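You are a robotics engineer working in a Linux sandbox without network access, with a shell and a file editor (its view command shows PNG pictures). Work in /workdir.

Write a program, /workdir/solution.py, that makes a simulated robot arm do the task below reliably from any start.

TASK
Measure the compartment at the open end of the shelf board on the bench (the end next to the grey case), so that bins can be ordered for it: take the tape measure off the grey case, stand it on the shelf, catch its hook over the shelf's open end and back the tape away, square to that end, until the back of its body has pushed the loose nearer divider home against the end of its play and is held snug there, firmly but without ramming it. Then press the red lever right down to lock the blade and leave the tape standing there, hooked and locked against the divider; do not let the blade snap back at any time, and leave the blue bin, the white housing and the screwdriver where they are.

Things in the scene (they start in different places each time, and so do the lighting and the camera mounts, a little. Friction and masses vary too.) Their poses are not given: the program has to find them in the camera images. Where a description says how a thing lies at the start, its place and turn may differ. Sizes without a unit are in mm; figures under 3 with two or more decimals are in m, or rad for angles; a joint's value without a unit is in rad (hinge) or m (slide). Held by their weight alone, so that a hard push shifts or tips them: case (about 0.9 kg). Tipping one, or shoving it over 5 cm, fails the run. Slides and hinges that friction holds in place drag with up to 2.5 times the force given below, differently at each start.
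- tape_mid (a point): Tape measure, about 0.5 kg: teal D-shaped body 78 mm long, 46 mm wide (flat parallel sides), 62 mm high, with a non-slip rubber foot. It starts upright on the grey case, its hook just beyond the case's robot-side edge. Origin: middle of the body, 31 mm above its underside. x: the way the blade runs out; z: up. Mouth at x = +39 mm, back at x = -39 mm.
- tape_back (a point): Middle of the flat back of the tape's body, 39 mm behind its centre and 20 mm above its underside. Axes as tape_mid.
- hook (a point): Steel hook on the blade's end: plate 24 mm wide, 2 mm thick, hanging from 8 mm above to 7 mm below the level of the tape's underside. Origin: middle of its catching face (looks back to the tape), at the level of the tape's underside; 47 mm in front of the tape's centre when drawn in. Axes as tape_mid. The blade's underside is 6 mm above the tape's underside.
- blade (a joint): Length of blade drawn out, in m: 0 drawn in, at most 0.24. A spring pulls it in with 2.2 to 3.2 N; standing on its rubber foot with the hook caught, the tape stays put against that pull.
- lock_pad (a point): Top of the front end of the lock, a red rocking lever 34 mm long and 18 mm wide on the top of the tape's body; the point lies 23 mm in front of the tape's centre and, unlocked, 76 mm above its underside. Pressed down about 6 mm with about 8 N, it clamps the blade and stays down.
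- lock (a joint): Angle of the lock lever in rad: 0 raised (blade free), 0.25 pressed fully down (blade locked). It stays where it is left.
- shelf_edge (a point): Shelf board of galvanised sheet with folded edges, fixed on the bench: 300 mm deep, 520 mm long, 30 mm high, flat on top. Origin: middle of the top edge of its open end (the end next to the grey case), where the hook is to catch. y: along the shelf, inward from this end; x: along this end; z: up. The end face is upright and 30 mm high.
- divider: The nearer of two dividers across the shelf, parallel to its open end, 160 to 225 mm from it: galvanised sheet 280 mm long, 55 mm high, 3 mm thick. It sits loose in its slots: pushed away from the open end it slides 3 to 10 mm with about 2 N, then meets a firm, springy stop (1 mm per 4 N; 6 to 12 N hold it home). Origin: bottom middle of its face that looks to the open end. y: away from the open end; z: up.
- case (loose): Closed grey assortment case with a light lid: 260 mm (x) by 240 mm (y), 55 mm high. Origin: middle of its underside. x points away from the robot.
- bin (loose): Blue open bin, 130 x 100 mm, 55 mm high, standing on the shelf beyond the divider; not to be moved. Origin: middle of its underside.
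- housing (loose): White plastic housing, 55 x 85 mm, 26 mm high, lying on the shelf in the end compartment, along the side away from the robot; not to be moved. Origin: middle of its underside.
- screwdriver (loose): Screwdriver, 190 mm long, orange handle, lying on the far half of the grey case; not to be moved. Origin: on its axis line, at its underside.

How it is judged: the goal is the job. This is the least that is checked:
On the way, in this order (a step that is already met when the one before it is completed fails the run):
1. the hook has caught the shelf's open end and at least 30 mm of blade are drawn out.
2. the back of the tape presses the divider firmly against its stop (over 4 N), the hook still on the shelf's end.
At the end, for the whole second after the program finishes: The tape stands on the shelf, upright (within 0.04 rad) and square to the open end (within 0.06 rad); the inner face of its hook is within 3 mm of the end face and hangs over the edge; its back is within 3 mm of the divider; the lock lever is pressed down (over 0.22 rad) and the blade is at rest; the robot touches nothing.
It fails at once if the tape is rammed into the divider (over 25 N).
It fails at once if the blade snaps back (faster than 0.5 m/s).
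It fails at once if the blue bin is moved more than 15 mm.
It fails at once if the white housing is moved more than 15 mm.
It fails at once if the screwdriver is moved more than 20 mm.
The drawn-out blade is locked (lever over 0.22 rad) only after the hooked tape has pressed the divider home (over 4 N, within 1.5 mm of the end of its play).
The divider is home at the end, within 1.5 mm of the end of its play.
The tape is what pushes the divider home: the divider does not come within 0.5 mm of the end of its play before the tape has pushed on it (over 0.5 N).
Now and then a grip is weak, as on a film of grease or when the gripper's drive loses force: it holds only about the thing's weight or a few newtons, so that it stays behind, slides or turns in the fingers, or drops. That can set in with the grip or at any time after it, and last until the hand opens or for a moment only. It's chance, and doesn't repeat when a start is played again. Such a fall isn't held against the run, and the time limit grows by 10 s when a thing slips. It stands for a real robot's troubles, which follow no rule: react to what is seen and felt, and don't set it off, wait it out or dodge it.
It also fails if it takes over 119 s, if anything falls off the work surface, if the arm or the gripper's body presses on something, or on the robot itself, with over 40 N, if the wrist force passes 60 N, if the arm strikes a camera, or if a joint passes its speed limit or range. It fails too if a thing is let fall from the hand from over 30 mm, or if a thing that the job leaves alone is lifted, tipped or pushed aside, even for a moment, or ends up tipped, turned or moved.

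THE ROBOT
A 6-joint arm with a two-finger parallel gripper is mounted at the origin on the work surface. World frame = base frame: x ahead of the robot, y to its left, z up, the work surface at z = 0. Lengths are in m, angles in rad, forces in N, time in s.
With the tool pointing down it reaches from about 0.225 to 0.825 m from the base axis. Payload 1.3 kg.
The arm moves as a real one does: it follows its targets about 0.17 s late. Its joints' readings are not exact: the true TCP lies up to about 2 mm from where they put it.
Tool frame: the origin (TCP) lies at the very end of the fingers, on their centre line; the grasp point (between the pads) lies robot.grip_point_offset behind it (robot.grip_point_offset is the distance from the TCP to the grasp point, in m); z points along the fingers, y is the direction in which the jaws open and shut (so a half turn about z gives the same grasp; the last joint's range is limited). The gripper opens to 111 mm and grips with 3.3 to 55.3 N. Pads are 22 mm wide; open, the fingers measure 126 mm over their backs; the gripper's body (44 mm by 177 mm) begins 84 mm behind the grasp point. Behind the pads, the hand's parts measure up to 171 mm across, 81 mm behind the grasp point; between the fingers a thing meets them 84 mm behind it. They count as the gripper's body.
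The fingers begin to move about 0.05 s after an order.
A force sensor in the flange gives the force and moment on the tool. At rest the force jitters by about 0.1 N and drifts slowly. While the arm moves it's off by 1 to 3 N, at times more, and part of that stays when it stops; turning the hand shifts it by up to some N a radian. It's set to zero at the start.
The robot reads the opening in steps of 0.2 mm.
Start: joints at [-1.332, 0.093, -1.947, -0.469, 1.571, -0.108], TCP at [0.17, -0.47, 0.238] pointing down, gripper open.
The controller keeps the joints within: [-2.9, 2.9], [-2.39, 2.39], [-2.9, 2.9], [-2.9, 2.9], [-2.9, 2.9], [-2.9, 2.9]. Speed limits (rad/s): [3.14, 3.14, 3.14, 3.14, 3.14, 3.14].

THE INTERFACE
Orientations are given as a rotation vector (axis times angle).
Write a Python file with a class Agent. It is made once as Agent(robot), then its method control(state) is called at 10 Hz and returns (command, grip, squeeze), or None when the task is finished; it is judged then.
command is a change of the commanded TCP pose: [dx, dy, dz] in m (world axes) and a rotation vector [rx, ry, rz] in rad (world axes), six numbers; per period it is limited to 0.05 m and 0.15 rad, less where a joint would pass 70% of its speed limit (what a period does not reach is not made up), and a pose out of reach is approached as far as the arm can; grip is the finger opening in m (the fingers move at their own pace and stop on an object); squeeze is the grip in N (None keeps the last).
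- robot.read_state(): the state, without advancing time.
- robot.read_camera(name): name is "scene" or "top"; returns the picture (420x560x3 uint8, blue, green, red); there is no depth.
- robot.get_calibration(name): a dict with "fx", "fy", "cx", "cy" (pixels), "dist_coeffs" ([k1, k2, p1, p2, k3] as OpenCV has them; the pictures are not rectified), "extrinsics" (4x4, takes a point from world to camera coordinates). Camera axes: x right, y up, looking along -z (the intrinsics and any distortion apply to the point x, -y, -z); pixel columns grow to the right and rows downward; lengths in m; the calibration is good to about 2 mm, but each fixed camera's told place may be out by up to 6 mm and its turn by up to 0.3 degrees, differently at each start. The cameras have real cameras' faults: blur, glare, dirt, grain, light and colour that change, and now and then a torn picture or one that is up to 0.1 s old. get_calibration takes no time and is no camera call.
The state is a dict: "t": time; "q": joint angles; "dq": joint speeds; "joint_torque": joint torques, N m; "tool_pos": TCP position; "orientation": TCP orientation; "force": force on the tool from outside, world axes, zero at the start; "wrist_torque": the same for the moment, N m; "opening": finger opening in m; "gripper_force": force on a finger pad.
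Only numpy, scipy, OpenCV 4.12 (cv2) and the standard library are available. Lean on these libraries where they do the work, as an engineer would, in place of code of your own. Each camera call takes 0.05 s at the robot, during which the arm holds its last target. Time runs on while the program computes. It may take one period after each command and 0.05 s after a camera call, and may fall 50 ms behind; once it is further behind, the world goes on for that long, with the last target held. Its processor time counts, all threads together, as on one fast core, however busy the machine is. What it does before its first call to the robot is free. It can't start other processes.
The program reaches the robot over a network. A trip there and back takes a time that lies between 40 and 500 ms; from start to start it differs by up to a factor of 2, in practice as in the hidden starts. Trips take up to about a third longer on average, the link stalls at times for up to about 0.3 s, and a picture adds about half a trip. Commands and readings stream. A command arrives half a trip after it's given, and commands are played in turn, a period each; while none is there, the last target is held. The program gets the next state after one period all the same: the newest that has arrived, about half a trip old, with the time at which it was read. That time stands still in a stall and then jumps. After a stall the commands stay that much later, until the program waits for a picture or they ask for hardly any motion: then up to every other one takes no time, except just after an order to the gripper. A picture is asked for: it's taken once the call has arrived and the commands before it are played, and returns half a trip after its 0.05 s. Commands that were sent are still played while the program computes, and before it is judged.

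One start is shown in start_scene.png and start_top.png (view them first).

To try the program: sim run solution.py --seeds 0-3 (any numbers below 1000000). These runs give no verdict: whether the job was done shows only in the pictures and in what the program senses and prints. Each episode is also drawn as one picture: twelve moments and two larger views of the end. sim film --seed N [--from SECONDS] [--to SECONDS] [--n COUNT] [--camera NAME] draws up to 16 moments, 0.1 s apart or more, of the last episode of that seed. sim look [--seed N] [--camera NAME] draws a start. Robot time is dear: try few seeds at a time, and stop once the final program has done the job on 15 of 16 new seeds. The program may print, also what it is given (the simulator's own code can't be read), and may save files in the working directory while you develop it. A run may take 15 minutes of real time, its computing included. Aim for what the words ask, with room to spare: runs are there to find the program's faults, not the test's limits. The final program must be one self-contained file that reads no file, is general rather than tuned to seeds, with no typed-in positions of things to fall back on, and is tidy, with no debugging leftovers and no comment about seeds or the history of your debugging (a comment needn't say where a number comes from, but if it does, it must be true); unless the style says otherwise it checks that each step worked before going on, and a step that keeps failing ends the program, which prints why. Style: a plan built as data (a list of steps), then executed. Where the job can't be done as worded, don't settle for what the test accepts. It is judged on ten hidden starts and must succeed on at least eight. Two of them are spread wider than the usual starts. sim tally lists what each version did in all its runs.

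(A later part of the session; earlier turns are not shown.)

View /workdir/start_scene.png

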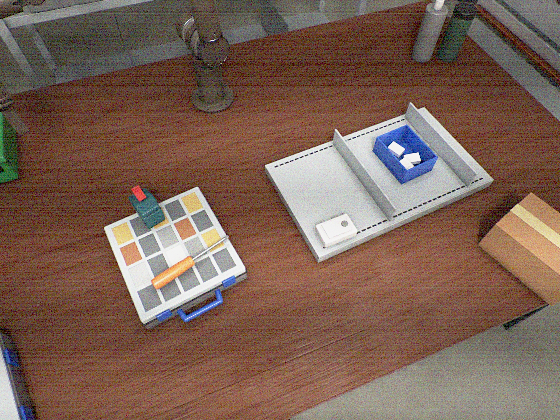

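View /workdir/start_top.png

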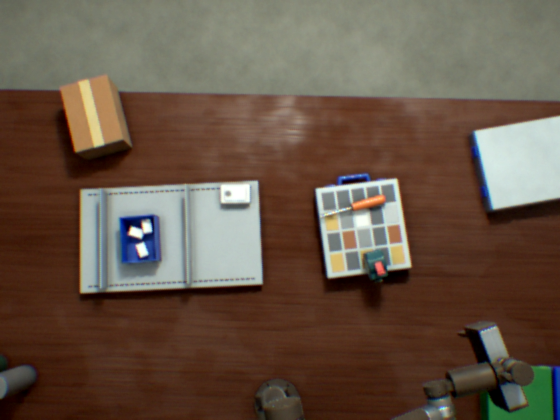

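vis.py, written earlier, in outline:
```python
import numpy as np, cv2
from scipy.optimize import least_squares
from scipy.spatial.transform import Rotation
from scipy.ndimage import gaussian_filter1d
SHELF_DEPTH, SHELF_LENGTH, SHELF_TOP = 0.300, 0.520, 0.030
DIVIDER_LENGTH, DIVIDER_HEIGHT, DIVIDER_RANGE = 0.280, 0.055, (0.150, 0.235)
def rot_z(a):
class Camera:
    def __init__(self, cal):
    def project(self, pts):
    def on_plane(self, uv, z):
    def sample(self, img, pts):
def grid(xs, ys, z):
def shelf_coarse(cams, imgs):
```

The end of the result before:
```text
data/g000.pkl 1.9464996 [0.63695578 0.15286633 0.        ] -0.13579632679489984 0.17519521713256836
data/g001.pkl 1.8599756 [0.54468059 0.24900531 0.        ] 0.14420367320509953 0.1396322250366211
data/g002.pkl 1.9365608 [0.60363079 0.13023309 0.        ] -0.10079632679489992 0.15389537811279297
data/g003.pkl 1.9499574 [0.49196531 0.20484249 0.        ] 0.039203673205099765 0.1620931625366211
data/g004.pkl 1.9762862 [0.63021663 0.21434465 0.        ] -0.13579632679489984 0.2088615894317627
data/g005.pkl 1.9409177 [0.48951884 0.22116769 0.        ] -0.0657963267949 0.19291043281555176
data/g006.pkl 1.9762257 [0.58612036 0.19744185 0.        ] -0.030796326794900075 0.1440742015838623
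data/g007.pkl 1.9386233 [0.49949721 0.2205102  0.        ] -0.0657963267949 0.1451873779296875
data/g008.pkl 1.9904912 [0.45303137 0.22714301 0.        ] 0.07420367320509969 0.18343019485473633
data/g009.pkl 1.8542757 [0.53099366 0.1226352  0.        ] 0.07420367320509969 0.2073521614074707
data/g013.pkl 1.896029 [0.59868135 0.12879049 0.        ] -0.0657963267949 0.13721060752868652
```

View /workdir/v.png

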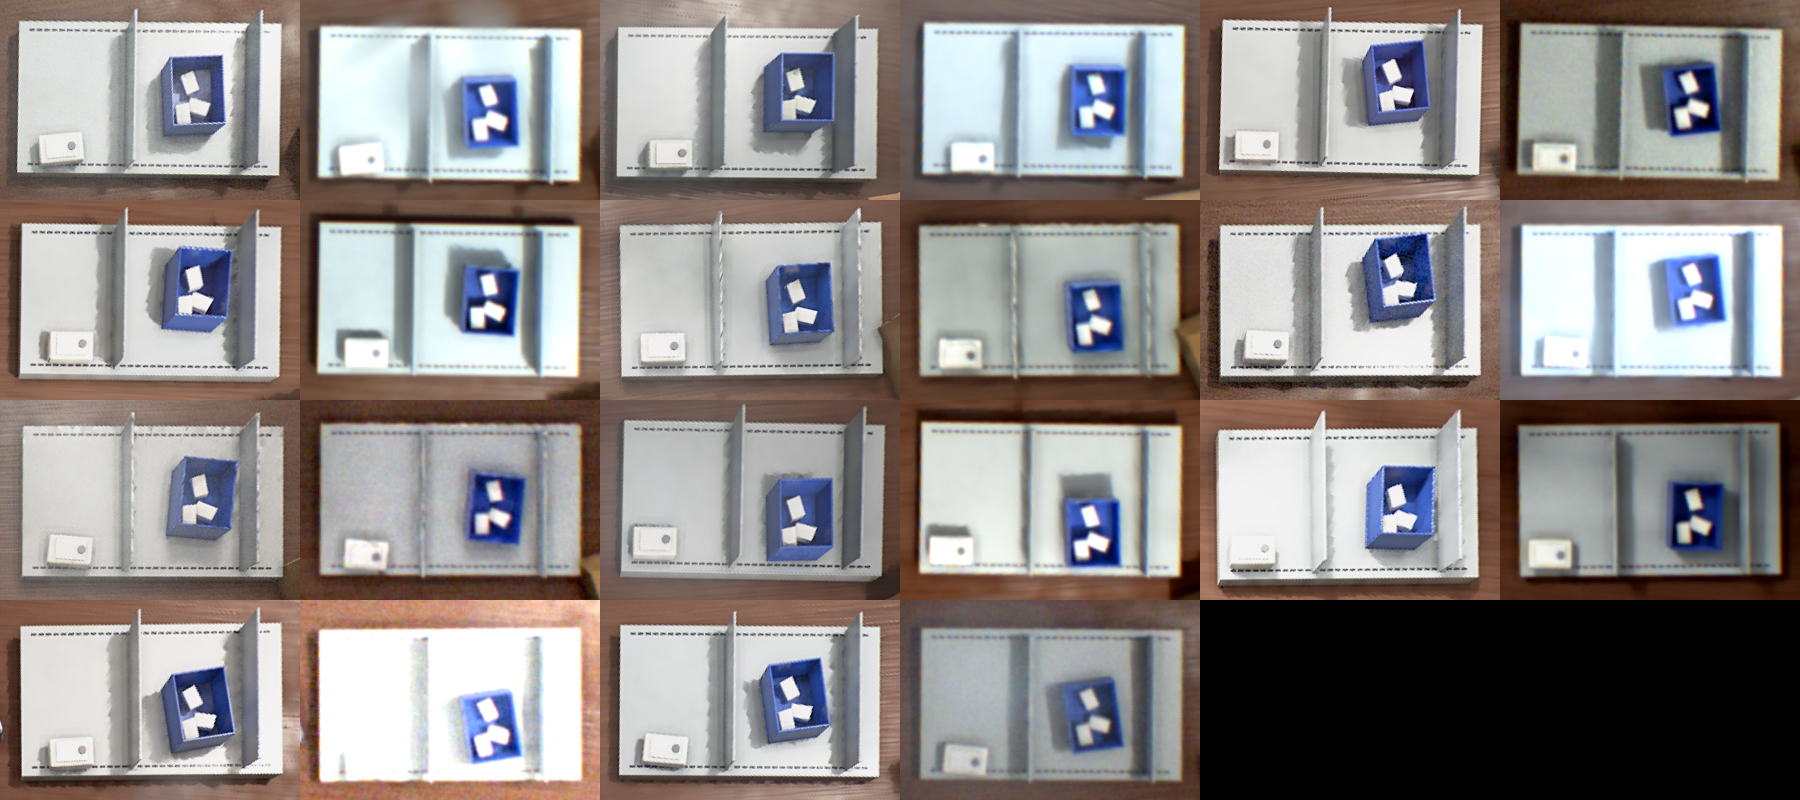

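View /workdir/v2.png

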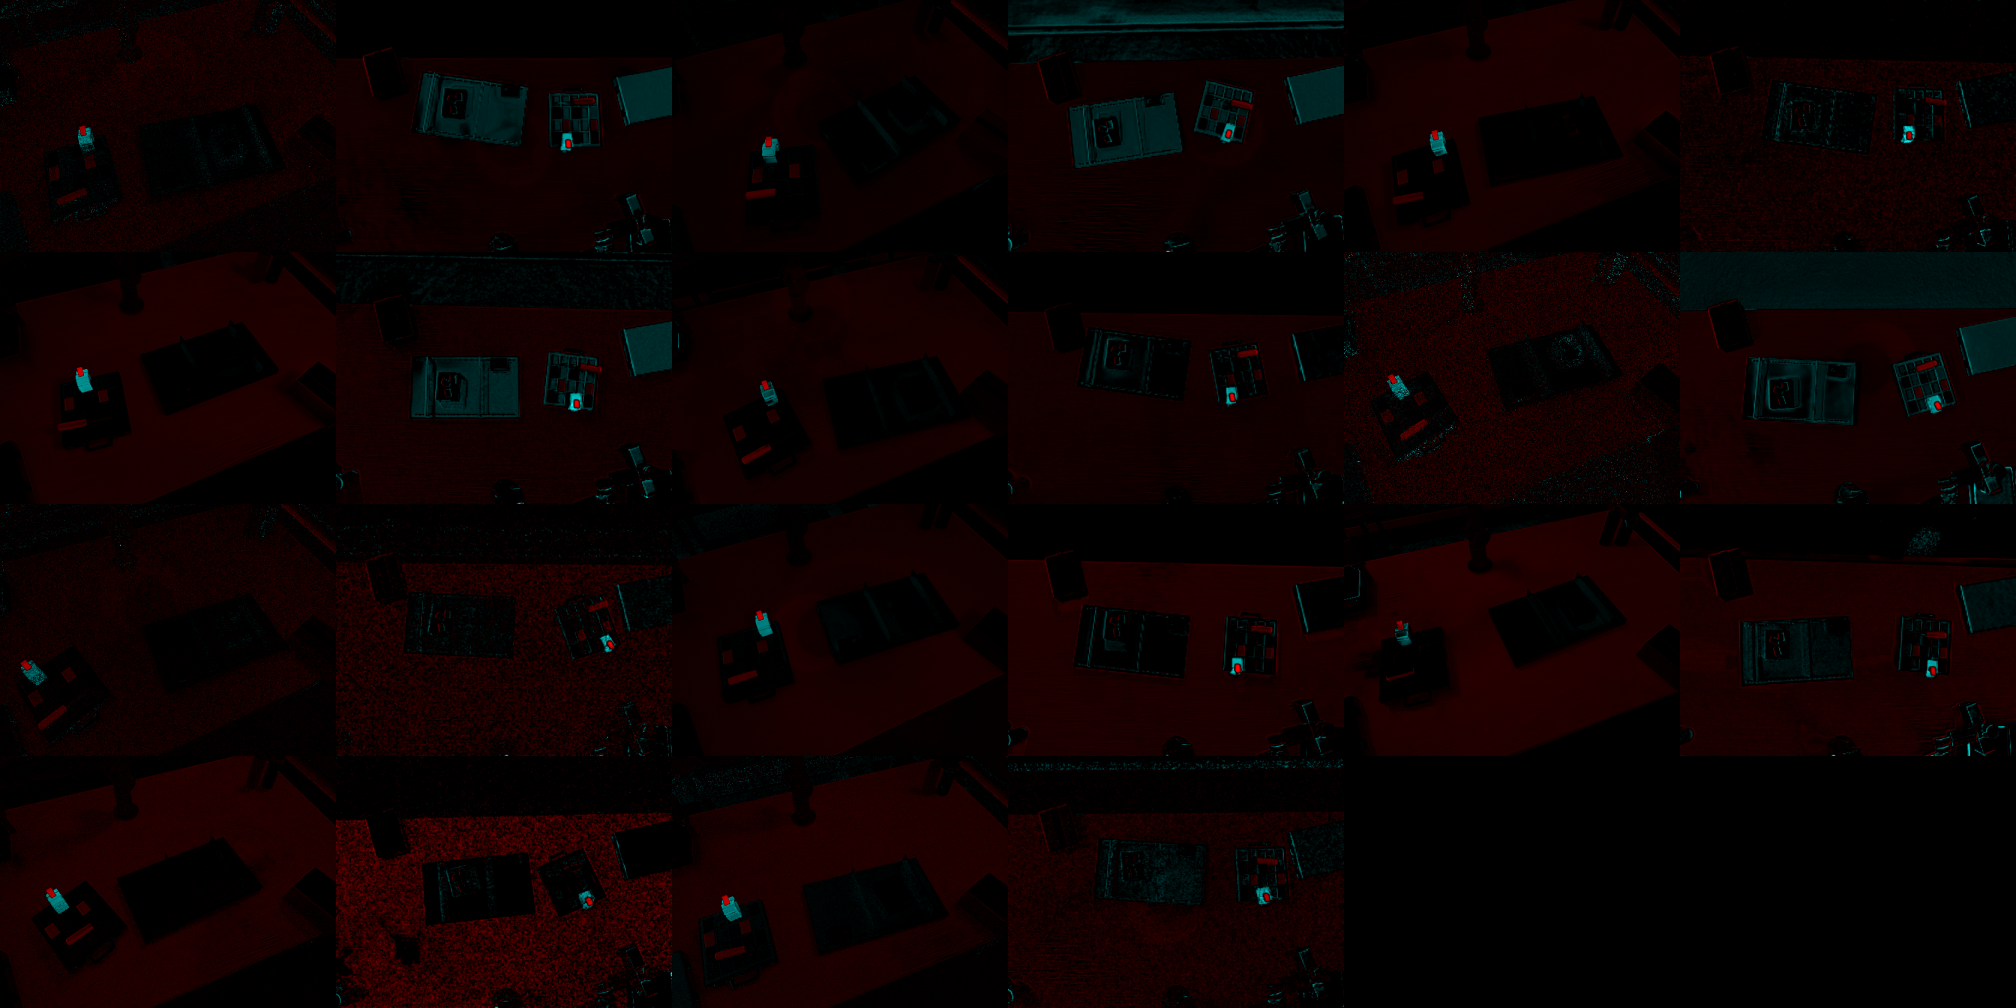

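```bash
cd /workdir; cat >> vis.py <<'E'

import copy
from scipy.special import expit
SIDES = [(np.array(n, float), h, w) for n, h, w in (((1, 0, 0), .15, .26), ((-1, 0, 0), .15, .26), ((0, 1, 0), .26, .15), ((0, -1, 0), .26, .15))]

def corrected(cam, d):
    c = copy.copy(cam)
    c.centre = cam.centre + d[:3]
    c.R = Rotation.from_rotvec(d[3:6]).as_matrix() @ cam.R
    return c

def peak(xs, ys):
    i = int(np.clip(np.argmax(ys), 1, len(ys) - 2))
    a, b, c = ys[i - 1:i + 2]
    return xs[i] + (xs[1] - xs[0]) * np.clip(0.5 * (a - c) / min(a - 2 * b + c, -1e-9), -1, 1)

def shelf_edges(cam, img, centre, yaw):
    """Points of the shelf's outline: (pixel, side, width of the visible side face)."""
    R, out = rot_z(yaw), []
    across = np.arange(-0.025, 0.025, 0.001)
    blue = np.ascontiguousarray(img[..., 0])
    for k, (n, half, span) in enumerate(SIDES):
        normal = R @ n
        along = np.cross([0, 0, 1], normal)
        for s in np.linspace(-0.75, 0.75, 6) * span:
            p = centre + half * normal + s * along + [0, 0, SHELF_TOP]
            pts = p + across[:, None, None] * normal + np.linspace(-0.015, 0.015, 15)[None, :, None] * along
            slope = -gaussian_filter1d(cam.sample(blue, pts).mean(1), 1.5, order=1)
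            face = max((cam.centre - p) @ normal, 0) * SHELF_TOP / cam.centre[2]
            out.append((cam.project(p + peak(across, slope) * normal), k, face))
    return out

def find_lever(img):
    red, teal = colour_maps(cv2.GaussianBlur(img, (0, 0), 1.0))
    score = cv2.GaussianBlur(red, (0, 0), 2) ** 2 * np.maximum(cv2.GaussianBlur(teal, (0, 0), 8), 0)
    v, u = np.unravel_index(score.argmax(), score.shape)
    mask = (red > 0.55 * red[max(v-3,0):v + 4, max(u-3,0):u + 4].max()).astype(np.uint8)
    _, labels, stats, centres = cv2.connectedComponentsWithStats(mask)
    return centres[labels[v, u]], stats[labels[v, u], 4], score.max()

def adjust(cams, edges, levers, lever_z, centre, yaw):
    names = list(cams)
    p0 = np.mean([cams[n].on_plane(levers[n], lever_z) for n in names], 0)
    def residuals(x):
        out = []
        R = rot_z(yaw + x[2])
        for i, n in enumerate(names):
            d = x[5 + 7 * i:12 + 7 * i]
            cam = corrected(cams[n], d)
            out += list(d / np.array([.003] * 3 + [.002] * 3 + [.002]))
            for uv, k, face in edges[n]:
                q = (cam.on_plane(uv, SHELF_TOP) - centre - [x[0], x[1], 0]) @ R
                out.append((q @ SIDES[k][0] - SIDES[k][1] - d[6] - face / 2) / (0.0015 + face))
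            out += list((cam.project(p0 + [x[3], x[4], 0]) - levers[n]) / 0.5)
        return np.array(out)
    fit = least_squares(residuals, np.zeros(19), loss='soft_l1', f_scale=2, x_scale=0.003)
    x = fit.x
    return {n: corrected(cams[n], x[5 + 7 * i:]) for i, n in enumerate(names)}, centre + [x[0], x[1], 0], yaw + x[2], p0 + [x[3], x[4], 0], fit

def divider_scores(cams, imgs, edge, yaw):
    R = rot_z(yaw)
    ys = np.arange(0.140, 0.245, 0.0005)
    out = {}
    def line(n, a, b, dy=0, ch=None):
        pts = np.linspace(a, b, 40)[None] + (ys + dy)[:, None, None] * np.array([0, 1, 0])
        return cams[n].sample(imgs[n], pts @ R.T + edge)
    h, w = DIVIDER_HEIGHT, DIVIDER_LENGTH / 2
    for n in cams:
        top = line(n, (-w, 0.0015, h), (w * .8, 0.0015, h)).mean((1, 2))
        out[n + 'top'] = top
        out[n + 'foot'] = line(n, (-w, 0, 0), (w * .5, 0, 0)).mean((1, 2))
    out['tip'] = line('scene', (-w + .003, 0.003, h), (-w + 0.02, 0.003, h))[..., 0].mean(1)
    out['end'] = line('scene', (-w, 0.0, h*.5), (-w, 0.0, h*.95))[..., 0].mean(1)
    return ys, out
E
cat > t2.py <<'E'
import pickle,glob,time
from vis import *
np.set_printoptions(precision=1,suppress=True,linewidth=200)
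fs=sorted(glob.glob('data/g*.pkl'));out=[];res={}
for f in fs:
    d=pickle.load(open(f,'rb')); cams={n:Camera(d['cal'][n]) for n in d['cal']}
    imgs={n:np.median(d['img'][n],0).astype(np.float32) for n in cams}
    s,c,yaw=shelf_coarse(cams,imgs)
    t=time.time(); lev={n:find_lever(imgs[n]) for n in cams}
    lv={n:lev[n][0] for n in cams}
    c2=cams
    for it in range(2):
        ed={n:shelf_edges(c2[n],imgs[n],c,yaw) for n in cams}
        c2,c,yaw,p,fit=adjust(cams,ed,lv,.055+.072,c,yaw)
    cov=np.linalg.inv(fit.jac.T@fit.jac)
    print(f,[(int(l[1]),int(l[2])) for l in lev.values()],c*1e3,round(yaw,4),p*1e3,'cost %.1f'%fit.cost,fit.x[5:]*1e3,np.sqrt(np.diag(cov))[:5]*1e3,[(cams[n].on_plane(lv[n],.127)-p)[:2]*1e3 for n in cams],'%.2f'%(time.time()-t))
    edge=c+rot_z(yaw)@[0,-.26,.03]
    res[f]=(c2,imgs,edge,yaw,p)
    ys,sc=divider_scores(c2,imgs,edge,yaw)
    im=np.zeros((300,len(ys)*3,3),np.uint8)
    for (k,v),col in zip(sc.items(),[(0,0,255),(0,128,255),(255,0,0),(255,255,0),(0,255,0),(255,255,255)]):
        cv2.polylines(im,[np.c_[np.arange(len(v))*3,290-v].astype(np.int32)],False,col)
    out.append(im)
pickle.dump(res,open('res.pkl','wb'))
out.append(out[0]*0)
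cv2.imwrite('v.png',np.vstack([np.hstack(out[i:i+3]) for i in range(0,12,3)]))
E
python3 t2.py
```

View /workdir/v.png

```text
data/g000.pkl [(120, 693), (72, 1564)] [636.9 149.4   0. ] -0.1512 [ 456.  -292.2  127. ] cost 8.8 [ 2.7  0.1 -2.8  1.4 -0.2 -0.9  0.8 -2.7 -0.1 -0.2  2.  -0.2  0.7 -0. ] [3.2 2.9 3.1 3.3 2.9] [array([-5.9, -0.5]), array([5.5, 0.3])] 0.23
data/g001.pkl [(124, 784), (59, 1371)] [546.2 248.7   0. ] 0.1295 [ 502.5 -234.   127. ] cost 13.4 [-2.   2.4  1.1 -1.2 -0.5 -1.  -1.3  2.  -2.4  1.5 -1.1 -1.6  0.8 -0.3] [3.1 3.3 3.4 3.1 3.1] [array([ 4.9, -3.5]), array([-5.1,  5.9])] 0.24
data/g002.pkl [(120, 1011), (67, 1092)] [600.1 130.1   0. ] -0.1228 [ 503.4 -281.   127. ] cost 3.9 [ 2.5 -1.3  1.2  0.9  0.1 -0.7  0.1 -2.5  1.3 -1.9  2.2  0.8  0.7  0.2] [3.2 2.9 2.9 3.3 3. ] [array([-1.9,  2.4]), array([ 5.3, -4. ])] 0.21
data/g003.pkl [(113, 1284), (72, 2210)] [488.8 204.2   0. ] 0.0294 [ 413.7 -307.1  127. ] cost 20.4 [ 0.6 -1.8  2.3  0.4  0.6 -1.4 -1.4 -0.6  1.8 -1.3  0.5  1.2  1.2 -0.2] [3.  3.1 3.1 3.1 3.1] [array([2.3, 3.3]), array([ 0.4, -4.6])] 0.20
data/g004.pkl [(111, 455), (68, 1365)] [629.7 213.5   0. ] -0.1292 [ 459.  -242.7  127. ] cost 19.0 [ 0.1 -0.4 -1.5  1.1  0.3 -2.8 -0.1 -0.1  0.4  2.2  0.1  1.   1.9 -0.6] [2.9 3.  3.3 3.1 2.9] [array([-0.4,  0. ]), array([-1.6, -0.3])] 0.20
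data/g005.pkl [(120, 941), (67, 1626)] [489.2 222.    0. ] -0.0667 [ 402.8 -404.1  127. ] cost 3.8 [ 0.1  0.6  0.4  0.5 -0.4 -2.2 -0.4 -0.1 -0.6  1.2  0.2  0.   1.9  0.2] [2.9 3.  3.  3.1 3. ] [array([ 1.7, -1. ]), array([-1.4,  1.5])] 0.17
data/g006.pkl [(145, 595), (65, 1047)] [586.4 200.3   0. ] -0.033 [ 488.  -485.6  127. ] cost 4.0 [-0.6 -1.5  0.   0.2  0.8 -0.8 -0.5  0.6  1.5  0.9 -0.3  1.3  0.5  0.2] [2.9 3.1 3.1 2.9 3.1] [array([1.4, 2.5]), array([-1.5, -3.2])] 0.17
data/g007.pkl [(111, 1042), (84, 1782)] [496.2 223.7   0. ] -0.0819 [ 374.  -256.4  127. ] cost 4.2 [ 0.8 -1.5 -0.3  0.8  0.4  0.5 -0.1 -0.8  1.5  0.8  0.6  1.4 -0.5  0.2] [2.9 3.1 2.9 3.  3. ] [array([-1.9,  2.1]), array([ 1.7, -3.5])] 0.23
data/g008.pkl [(122, 116), (63, 1020)] [453.6 225.5   0. ] 0.0837 [ 369.1 -394.3  127. ] cost 5.4 [-0.7 -0.5  3.6 -1.4  0.3  0.1 -0.7  0.7  0.5 -0.3 -0.6  0.6 -0.1  0.5] [3.  3.  2.8 3.1 3. ] [array([5.6, 2.4]), array([-1.4, -2.3])] 0.20
data/g009.pkl [(133, 983), (79, 868)] [533.4 123.7   0. ] 0.0813 [ 446.6 -380.8  127. ] cost 6.3 [ 2.6 -0.7  0.1  1.3 -0.1 -1.6  0.1 -2.6  0.7 -1.2  2.3  0.4  1.3  1.3] [3.3 2.9 3.1 3.3 3. ] [array([-2.6,  1.1]), array([ 5.1, -2.1])] 0.21
data/g013.pkl [(128, 1158), (68, 900)] [601.7 128.1   0. ] -0.0727 [ 460.6 -401.7  127. ] cost 3.6 [ 2.4  0.3  1.   0.3 -0.4  0.2  0.1 -2.4 -0.3 -1.7  1.8 -0.3 -0.2 -0.2] [3.1 2.9 2.9 3.2 3. ] [array([-2.2,  0.1]), array([ 5.5, -0.6])] 0.21
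```

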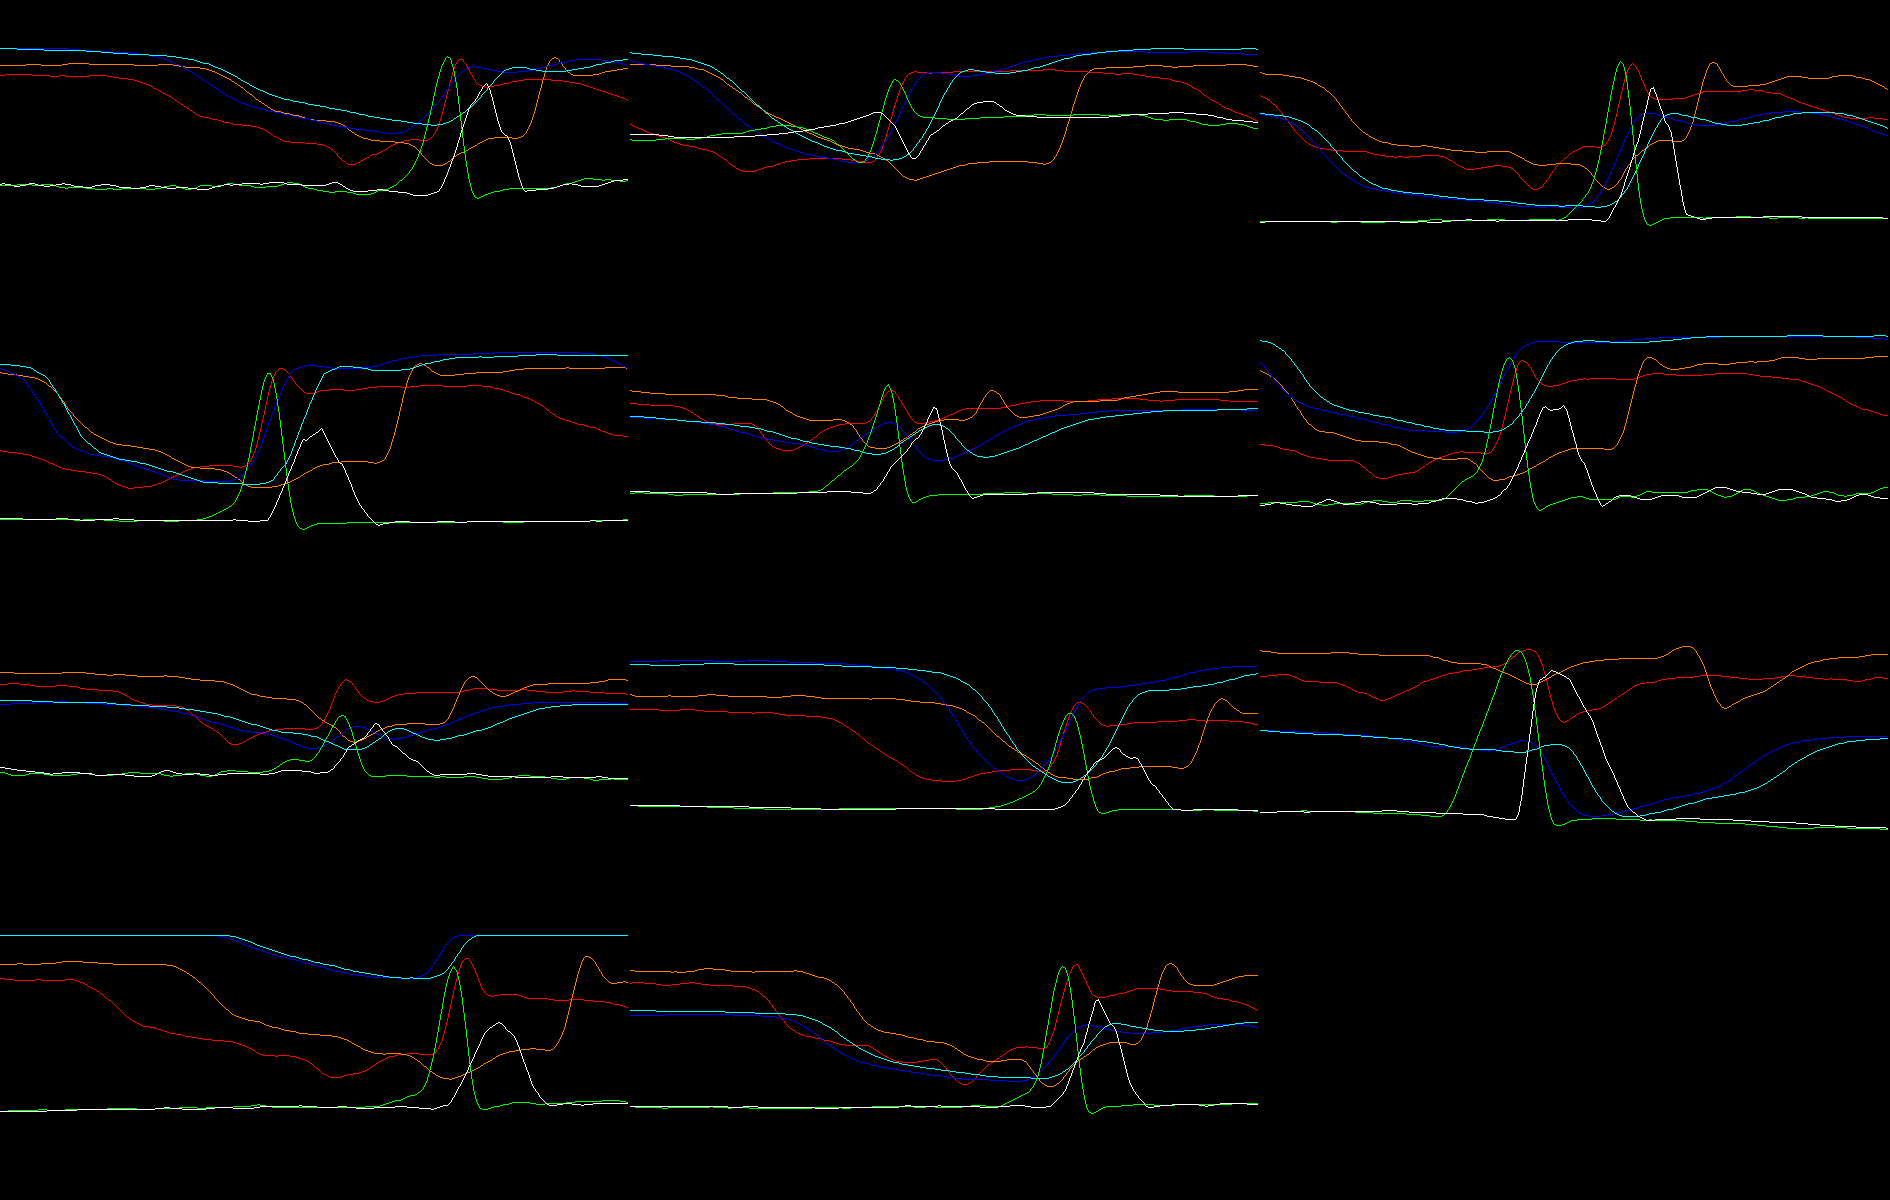

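```bash
cd /workdir; cat > t3.py <<'E'
import pickle,time
from vis import *
np.set_printoptions(precision=1,suppress=True,linewidth=200)
res=pickle.load(open('res.pkl','rb'))
def shapes(s):
    s=np.array(s)*1e-3
    prof=[(.039,0),(.039,s[0]),(s[1],.062),(s[2],.062),(-.039,s[3]),(-.039,0)]
    body=np.array([(x,y,z) for x,z in prof for y in(-s[8],s[8])])
    lever=np.array([(x,y,z-dz) for x,z in((s[4],s[5]),(s[6],s[7])) for y in(-.009,.009) for dz in(0,.003)])
    return body,lever
def cover(cam,pts,uv,soft):
    p=cam.project(pts); h=p[cv2.convexHull(p.astype(np.float32),returnPoints=False)[:,0]]
    e=np.roll(h,-1,0)-h; n=np.c_[e[:,1],-e[:,0]]/np.linalg.norm(e,axis=1)[:,None]
    return expit(-(uv@n.T-(n*h).sum(1)).max(1)/soft)
def prep(cams,imgs,p):
    o=[]
    for n in cams:
        u,v=np.round(cams[n].project(p-[0,0,.035])).astype(int); r=34 if n=='scene' else 24
        red,teal=colour_maps(cv2.GaussianBlur(imgs[n],(0,0),.7))
        U,V=np.meshgrid(np.arange(u-r,u+r),np.arange(v-r,v+r)); red=red[V,U].ravel(); teal=teal[V,U].ravel()
        lo,hi=np.median(red),np.sort(red)[-25]; red=np.clip(((red-lo)/(hi-lo)-.2)/.6,0,1)
        lo,hi=np.median(teal),np.sort(teal)[-200]; teal=np.clip(((teal-lo)/(hi-lo)-.1)/.6,0,1)
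        o.append((cams[n],np.c_[U.ravel(),V.ravel()].astype(float),red,teal))
    return o
def resid(x,o,sh,ret=False):
    R=rot_z(x[2]); t=[x[0],x[1],.055]; out=[];vis=[]
    for cam,uv,red,teal in o:
        b=cover(cam,sh[0]@R.T+t,uv,.6); l=cover(cam,sh[1]@R.T+t,uv,.5)
        out+=[l-red,.6*(b*(1-l)-teal)]; vis.append((l,red,b*(1-l),teal))
    return vis if ret else np.concatenate(out)
s=np.array([40,20,-20,42,26,76,-7,68,23.])
O={f:prep(r[0],r[1],r[4]) for f,r in res.items()}
X={f:np.r_[r[4][:2]+[.01,0],np.pi] for f,r in res.items()}
for it in range(5):
    for f in O:
        t=time.time();fit=least_squares(resid,X[f],args=(O[f],shapes(s)),x_scale=[.001,.001,.03],ftol=1e-4); X[f]=fit.x
        if it in(0,4):
            one=[least_squares(resid,X[f],args=([o],shapes(s)),x_scale=[.001,.001,.03],ftol=1e-4).x-X[f] for o in O[f]]
            print(f,fit.x[:2]*1e3,'%.3f cost %.1f t %.2f'%(fit.x[2],fit.cost,time.time()-t),one[0]*1e3,one[1]*1e3,(res[f][4]-[*fit.x[:2],.055])@rot_z(fit.x[2])*1e3)
    s=least_squares(lambda s:np.concatenate([resid(X[f],O[f],shapes(s)) for f in O]),s,diff_step=1e-3,max_nfev=8).x; print(s)
rows=[]
for f in O:
    c=[]
    for l,red,b,teal in resid(X[f],O[f],shapes(s),True):
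        k=int(len(l)**.5); c.append(cv2.resize((np.stack([b+l*.0,teal,np.abs(l-red)+red*.4],1).reshape(k,k,3)*255).clip(0,255).astype(np.uint8),(280,280),interpolation=0))
    rows.append(np.hstack(c))
rows.append(rows[0]*0)
cv2.imwrite('v.png',np.vstack([np.hstack(rows[i:i+3]) for i in range(0,12,3)]))
E
python3 t3.py
```

View /workdir/v.png

```text
data/g000.pkl [ 465.5 -293.2] 3.108 cost 64.0 t 0.11 [-1.  -0.1  1.3] [  1.4  -0.1 -34.7] [ 9.5 -0.6 72. ]
data/g001.pkl [ 511.4 -237.6] 2.810 cost 62.3 t 0.14 [-0.2  0.  16.1] [  0.4  -0.4 -57.7] [ 9.5 -0.5 72. ]
data/g002.pkl [ 512.6 -282. ] 3.095 cost 51.4 t 0.12 [-0.4  0.7 15.8] [   0.4   -2.8 -142.7] [ 9.3 -0.6 72. ]
data/g003.pkl [ 423.8 -308.3] 3.104 cost 47.8 t 0.09 [-0.2  0.5  8. ] [  0.2  -1.7 -66.5] [10.  -0.8 72. ]
data/g004.pkl [ 468.7 -242.6] 3.227 cost 49.1 t 0.12 [-0.1 -0.  22.1] [  -0.2   -0.6 -136.9] [ 9.7 -0.7 72. ]
data/g005.pkl [ 411.9 -401.7] 3.455 cost 39.0 t 0.12 [-0.2 -0.3  4.5] [  0.2   0.6 -27. ] [ 9.4 -0.5 72. ]
data/g006.pkl [ 495.9 -482. ] 3.615 cost 66.6 t 0.17 [-0.3 -0.1  4.7] [  1.   -0.3 -74. ] [ 8.7 -0.5 72. ]
data/g007.pkl [ 383.8 -257.4] 3.123 cost 50.0 t 0.09 [-1.   0.3  6. ] [  1.   -1.1 -65.5] [ 9.8 -0.9 72. ]
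data/g008.pkl [ 379.2 -395.2] 3.166 cost 104.2 t 0.11 [-0.3  0.7 23.2] [   0.5   -2.2 -157.7] [10.1 -1.1 72. ]
data/g009.pkl [ 455.6 -377.8] 3.480 cost 45.0 t 0.12 [-0.4  0.2  8. ] [  0.8  -1.3 -69.2] [ 9.5 -0.2 72. ]
data/g013.pkl [ 470.2 -400.8] 3.304 cost 37.9 t 0.10 [ -0.7   0.2 -11.8] [ 1.  -0.9  4.9] [ 9.6 -0.6 72. ]
[ 37.1   3.2 -38.   53.2  27.1  73.9  -6.8  67.9  19.9]
[ 37.6   4.2 -38.2  35.6  26.9  74.1  -6.6  67.3  19.3]
[ 37.7   4.2 -38.2  24.8  26.8  74.2  -6.5  67.1  19.2]
[ 37.7   4.4 -38.2   1.8  26.8  74.3  -6.5  67.1  19.2]
data/g000.pkl [ 465.3 -293.9] 3.049 cost 45.5 t 0.07 [-1.3 -0.2 -4.9] [ 1.8  0.5 -2.4] [ 9.4 -0.8 72. ]
data/g001.pkl [ 510.9 -238.2] 2.769 cost 44.1 t 0.04 [-0.5 -0.1 -6.4] [0.8 0.2 0.8] [ 9.3 -0.9 72. ]
data/g002.pkl [ 512.3 -282.6] 3.047 cost 37.8 t 0.05 [-0.5  0.6 10.6] [  0.9  -2.2 -76.8] [ 9.  -0.7 72. ]
data/g003.pkl [ 423.5 -308.8] 3.057 cost 34.7 t 0.05 [-0.5  0.4  6.4] [  0.6  -1.  -29.3] [ 9.9 -0.9 72. ]
data/g004.pkl [ 468.4 -243.1] 3.170 cost 39.5 t 0.05 [-0.   0.  17.3] [  0.1  -0.2 -67.3] [ 9.4 -0.7 72. ]
data/g005.pkl [ 411.8 -402.1] 3.397 cost 38.0 t 0.05 [-0.5 -0.4  0.3] [0.6 1.1 2.7] [ 9.3 -0.3 72. ]
data/g006.pkl [ 496.1 -482.6] 3.561 cost 44.2 t 0.06 [-0.6 -0.1  0.1] [  1.4  -0.3 -49.5] [ 8.7 -0.7 72. ]
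data/g007.pkl [ 383.6 -257.9] 3.062 cost 38.5 t 0.05 [-1.2  0.4 11.1] [  1.2  -1.  -37.7] [ 9.7 -0.8 72. ]
data/g008.pkl [ 378.9 -396.5] 3.099 cost 79.4 t 0.06 [-0.6  0.7 31. ] [   0.9   -2.1 -139.8] [ 9.9 -1.7 72. ]
data/g009.pkl [ 455.7 -378.2] 3.420 cost 34.9 t 0.05 [-0.8 -0.  -1.2] [ 1.  -0.4 -2.3] [ 9.4 -0.1 72. ]
data/g013.pkl [ 470.  -401.1] 3.255 cost 36.5 t 0.05 [ -0.9  -0.  -12.6] [ 1.3 -0.3 44.3] [ 9.4 -0.5 72. ]
[ 37.7   4.3 -38.2   0.4  26.7  74.3  -6.5  67.1  19.1]
```

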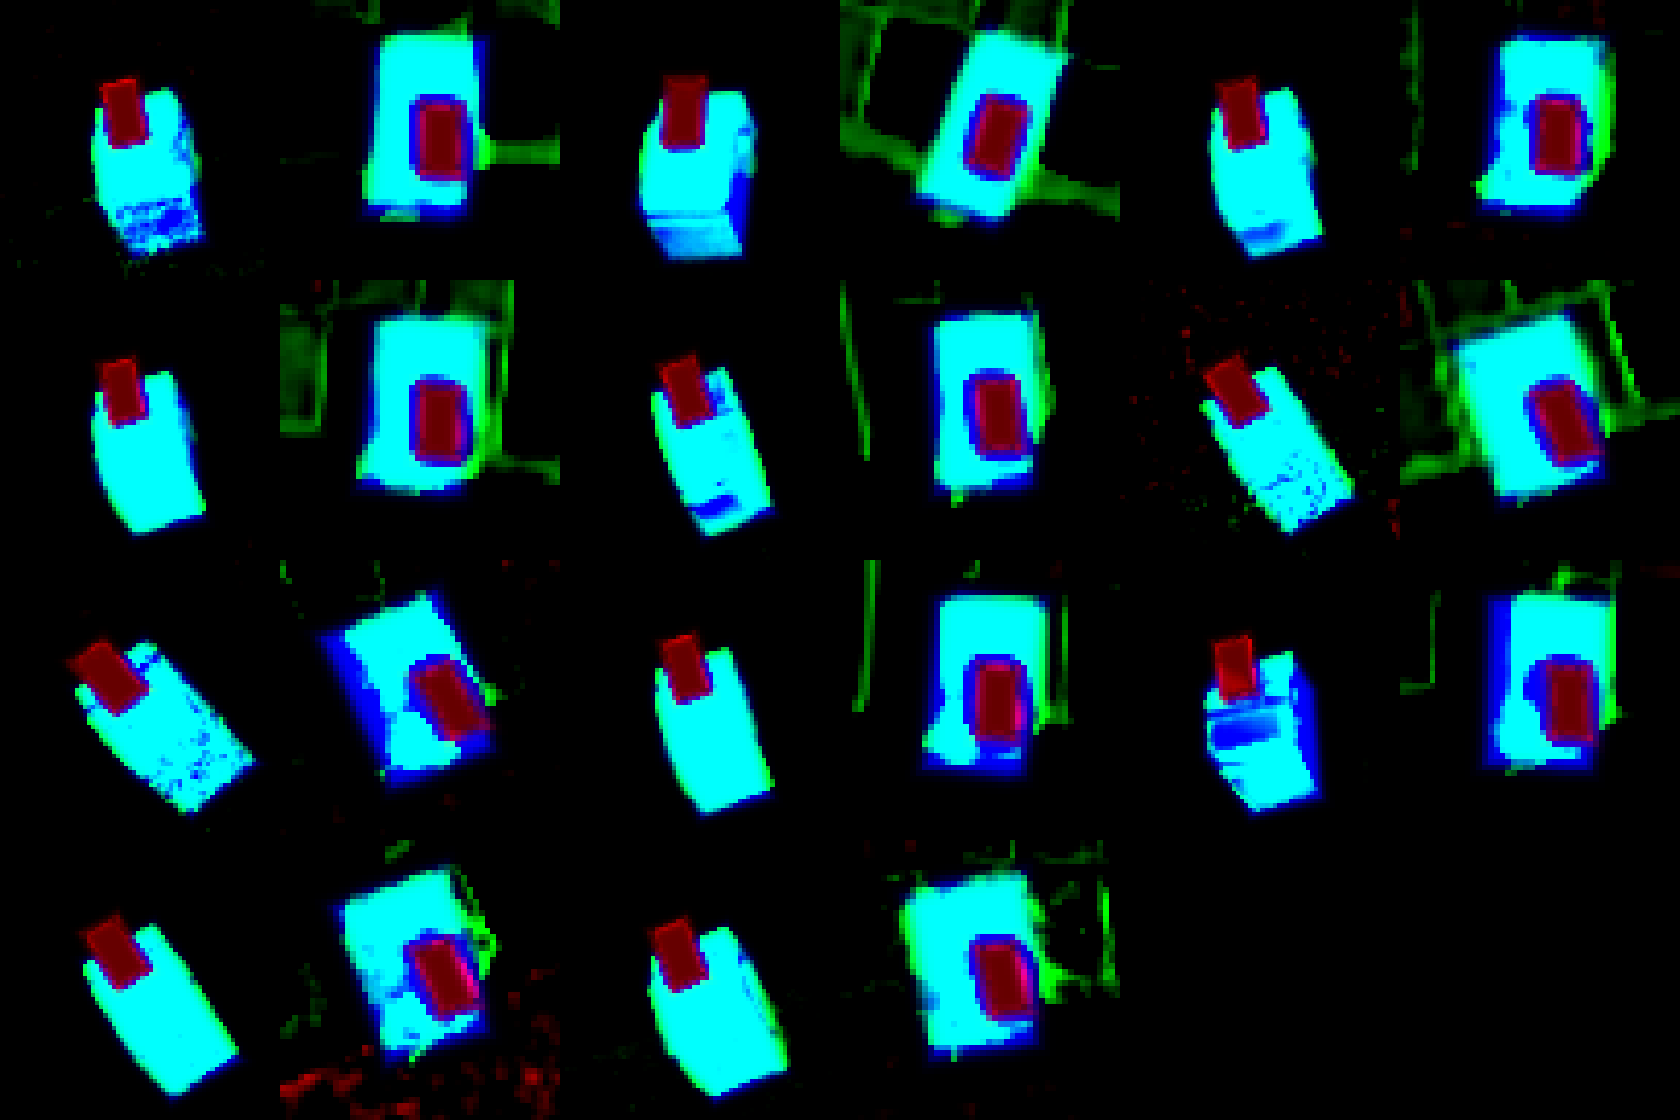

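```bash
cd /workdir; mkdir -p log; cat vis.py > exp1.py; cat >> exp1.py <<'E'
import pickle
BODY=np.array([(x,y,z) for x,z in[(39,0),(39,38),(8,62),(-22,62),(-39,45),(-39,0)] for y in(-21,21)])*1e-3
LEVER=np.array([(x,y,z-dz) for x,z in((27,74.5),(-6.5,67.5)) for y in(-9,9) for dz in(0,3)])*1e-3
def cover(cam,pts,uv,soft):
    p=cam.project(pts); h=p[cv2.convexHull(p.astype(np.float32),returnPoints=False)[:,0]]
    e=np.roll(h,-1,0)-h; n=np.c_[e[:,1],-e[:,0]]/np.linalg.norm(e,axis=1)[:,None]
    return expit(-(uv@n.T-(n*h).sum(1)).max(1)/soft)
def prep(cams,imgs,p):
    o=[]
    for n in cams:
        u,v=np.round(cams[n].project(p-[0,0,.035])).astype(int); r=34 if n=='scene' else 24
        red,teal=colour_maps(cv2.GaussianBlur(imgs[n],(0,0),.7))
        U,V=np.meshgrid(np.arange(u-r,u+r),np.arange(v-r,v+r)); red=red[V,U].ravel(); teal=teal[V,U].ravel()
        lo,hi=np.median(red),np.sort(red)[-25]; red=np.clip(((red-lo)/(hi-lo)-.2)/.6,0,1)
        lo,hi=np.median(teal),np.sort(teal)[-200]; teal=np.clip(((teal-lo)/(hi-lo)-.1)/.6,0,1)
        o.append((cams[n],np.c_[U.ravel(),V.ravel()].astype(float),red,teal))
    return o
def resid(x,o):
    R=rot_z(x[2]); t=[x[0],x[1],.055]; out=[]
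    for cam,uv,red,teal in o:
        b=cover(cam,BODY@R.T+t,uv,.6); l=cover(cam,LEVER@R.T+t,uv,.5)
        out+=[l-red,.4*(b*(1-l)-teal)]
    return np.concatenate(out)
def down(h): return Rotation.from_rotvec([0,0,h])*Rotation.from_rotvec([np.pi,0,0])
class Agent:
    def __init__(s,r): s.r=r; s.g=None; s.log=[]; s.pics=[]; s.tag=''; s.grip=.085; s.sq=45
    def control(s,st):
        s.st=st
        if s.g is None:
            s.p=st['tool_pos'].copy(); s.R=Rotation.from_rotvec(st['orientation']); m=s.R.as_matrix(); s.h=np.arctan2(m[1,0],m[0,0]); s.g=s.run()
        try: c=next(s.g)
        except StopIteration:
            pickle.dump((s.log,s.pics,s.info),open('log/e%d.pkl'%(s.info['div']*1e4),'wb')); return None
        s.log.append((s.tag,st,s.p.copy(),s.h)); return c,s.grip,s.sq
    def to(s,p,h):
        R=down(h); c=np.r_[p-s.p,(R*s.R.inv()).as_rotvec()]; s.p,s.R,s.h=np.array(p),R,h; return c
    def move(s,p,h=None,v=.25):
        h=s.h if h is None else h; p0,h0=s.p,s.h
        n=int(max(np.linalg.norm(p-p0)/v,abs(h-h0)/.8,.3)*10)+1
        for i in range(1,n+1):
            a=.5-.5*np.cos(np.pi*i/n); yield s.to(p0+(p-p0)*a,h0+(h-h0)*a)
    def wait(s,n):
        for i in range(n): yield np.zeros(6)
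    def pic(s):
        s.pics.append((s.tag,{n:s.r.read_camera(n) for n in('scene','top')},s.r.read_state()))
    def F(s): return np.mean([l[1]['force'] for l in s.log[-3:]],0)
    def run(s):
        cams={n:Camera(s.r.get_calibration(n)) for n in('scene','top')}
        imgs={n:np.median([s.r.read_camera(n) for i in range(2)],0).astype(np.float32) for n in cams}
        _,c,yaw=shelf_coarse(cams,imgs); lv={n:find_lever(imgs[n])[0] for n in cams}; c2=cams
        for it in range(2):
            ed={n:shelf_edges(c2[n],imgs[n],c,yaw) for n in cams}
            c2,c,yaw,p,fit=adjust(cams,ed,lv,.055+.071,c,yaw)
        x=least_squares(resid,np.r_[p[:2]+[.01,0],np.pi],args=(prep(c2,imgs,p),),x_scale=[.001,.001,.03],ftol=1e-4).x
        S=rot_z(yaw); edge=c+S@[0,-.26,.03]
        ys,sc=divider_scores(c2,imgs,edge,yaw); div=ys[np.argmax(-gaussian_filter1d(sc['scenetop']+sc['tip'],3,order=2))]+.001
        s.info=dict(cams={n:vars(c2[n]) for n in c2},edge=edge,yaw=yaw,div=div,tape=x,imgs=imgs); print(x,edge,yaw,div)
        Z=np.array([0,0,1.]); g=np.array([x[0],x[1],.055+.012])
        s.tag='above'; yield from s.move(g+.09*Z,x[2]-np.pi); yield from s.wait(10)
        s.tag='down'; yield from s.move(g,v=.1); yield from s.wait(12); s.pic()
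        s.tag='close'; s.grip=.0; yield from s.wait(18); s.pic()
        s.tag='lift'; yield from s.move(g+.016*Z,v=.03); yield from s.wait(12); s.pic()
        P=lambda y,z:edge+S@[-.02,y,z+.012]
        s.tag='carry'; yield from s.move(P(.03,.041),yaw+np.pi/2,.15); yield from s.move(P(.03,.005),v=.05); yield from s.wait(12); s.pic()
        s.tag='touch'; f0=s.F()
        while s.st['force'][2]-f0[2]<3 and s.p[2]>P(0,-.005)[2]: yield s.to(s.p-.00015*Z,s.h)
        z=s.st['tool_pos'][2]; yield from s.wait(10); z0=s.p[2]-s.st['tool_pos'][2]
        print('touch',z,s.p[2],s.st['tool_pos'][2],s.F()-f0)
        s.tag='hover'; z=z-.042+.0015; yield from s.move(P(.03,z)); yield from s.wait(12)
        s.tag='draw1'; yield from s.move(P(.09,z),v=.025); yield from s.wait(12); s.pic()
        s.tag='draw2'; yield from s.move(P(div-.039-.012,z),v=.03); yield from s.wait(12); s.pic()
        s.tag='push'; f0=s.F(); u=S[:,1]; n=0
        while (f0-s.st['force'])@u<8 and n<140: n+=1; yield s.to(s.p+.00022*u,s.h)
        yield from s.wait(12); print('push',(s.p-edge)@u+.039-div,(f0-s.F())@u); s.pic()
        s.tag='set'; yield from s.move(s.p-.0012*Z); yield from s.wait(10)
        s.tag='open'; s.grip=.07; yield from s.wait(15); b=s.p.copy()
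        s.tag='up'; yield from s.move(b+.085*Z,v=.08); s.grip=0; yield from s.move(b+.085*Z-.024*u); yield from s.wait(15); s.pic()
        s.tag='near'; yield from s.move(s.p-.015*Z); yield from s.wait(10); f0=s.F()
        s.tag='press'
        while s.st['force'][2]-f0[2]<22 and s.p[2]>b[2]-.012+.064: yield s.to(s.p-.0002*Z,s.h)
        yield from s.wait(10); print('press',s.p[2]-b[2]+.012,s.F()-f0); s.pic()
        s.tag='leave'; yield from s.move(s.p+.05*Z,v=.05); yield from s.move(s.p+[-.1,-.15,.1]); yield from s.wait(8); s.pic()
E
sim run exp1.py --seeds 3; ls log pics
```

```text
seed 3: stopped at 21.27 s: the force at the wrist passed 60 N (21.27 s, 0.29 s of it while the program computed)
  peaks (forces smoothed over 0.04 s; joint_speed as a share of its limit): {'wrist_N': 60.21, 'joint_speed': 0.42}
  printed:
    [ 0.42385223 -0.30841249  3.0742854 ] [ 0.49644472 -0.05570052  0.03      ] 0.029465913986012525 0.18600000000000005
seed 3 drawn, picture: /workdir/pics/film_23_3.png
1 run
log:

pics:
film_23_3.png
look_1.png
look_10.png
look_2.png
look_3.png
look_4.png
look_5.png
look_6.png
look_7.png
look_8.png
look_9.png
```

View /workdir/pics/film_23_3.png

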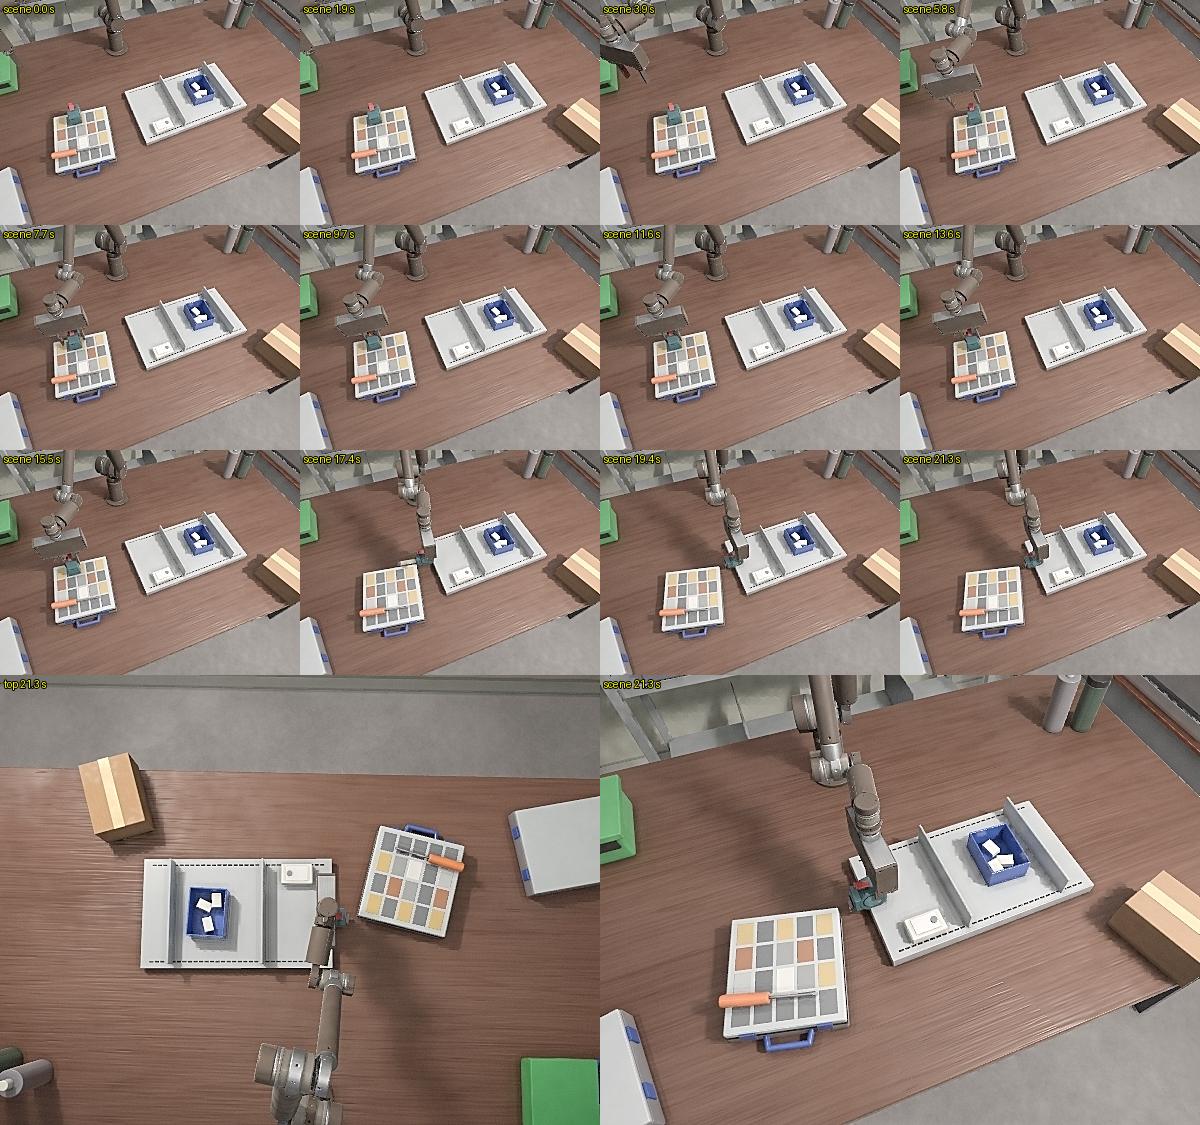

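```bash
cd /workdir; sim film --seed 3 --from 12 --to 19.5 --n 16 --camera scene; sim tally
```

```text
picture: /workdir/pics/part_0_3.png
version 1, grab.py: 2 runs, on seeds 0-1; peak wrist force 0 N, highest fall 0 mm, largest shift of a thing to be left alone 0 mm
version 2, grab.py: 12 runs, on seeds 2-13; peak wrist force 0 N, highest fall 0 mm, largest shift of a thing to be left alone 0 mm
version 3, grab.py: 8 runs, on seeds 2-9; peak wrist force 0 N, highest fall 0 mm, largest shift of a thing to be left alone 0 mm
version 4, exp1.py: 1 runs, on seeds 3; peak wrist force 60 N, highest fall 0 mm, largest shift of a thing to be left alone 68 mm
The program as it stands hasn't run.
```

View /workdir/pics/part_0_3.png

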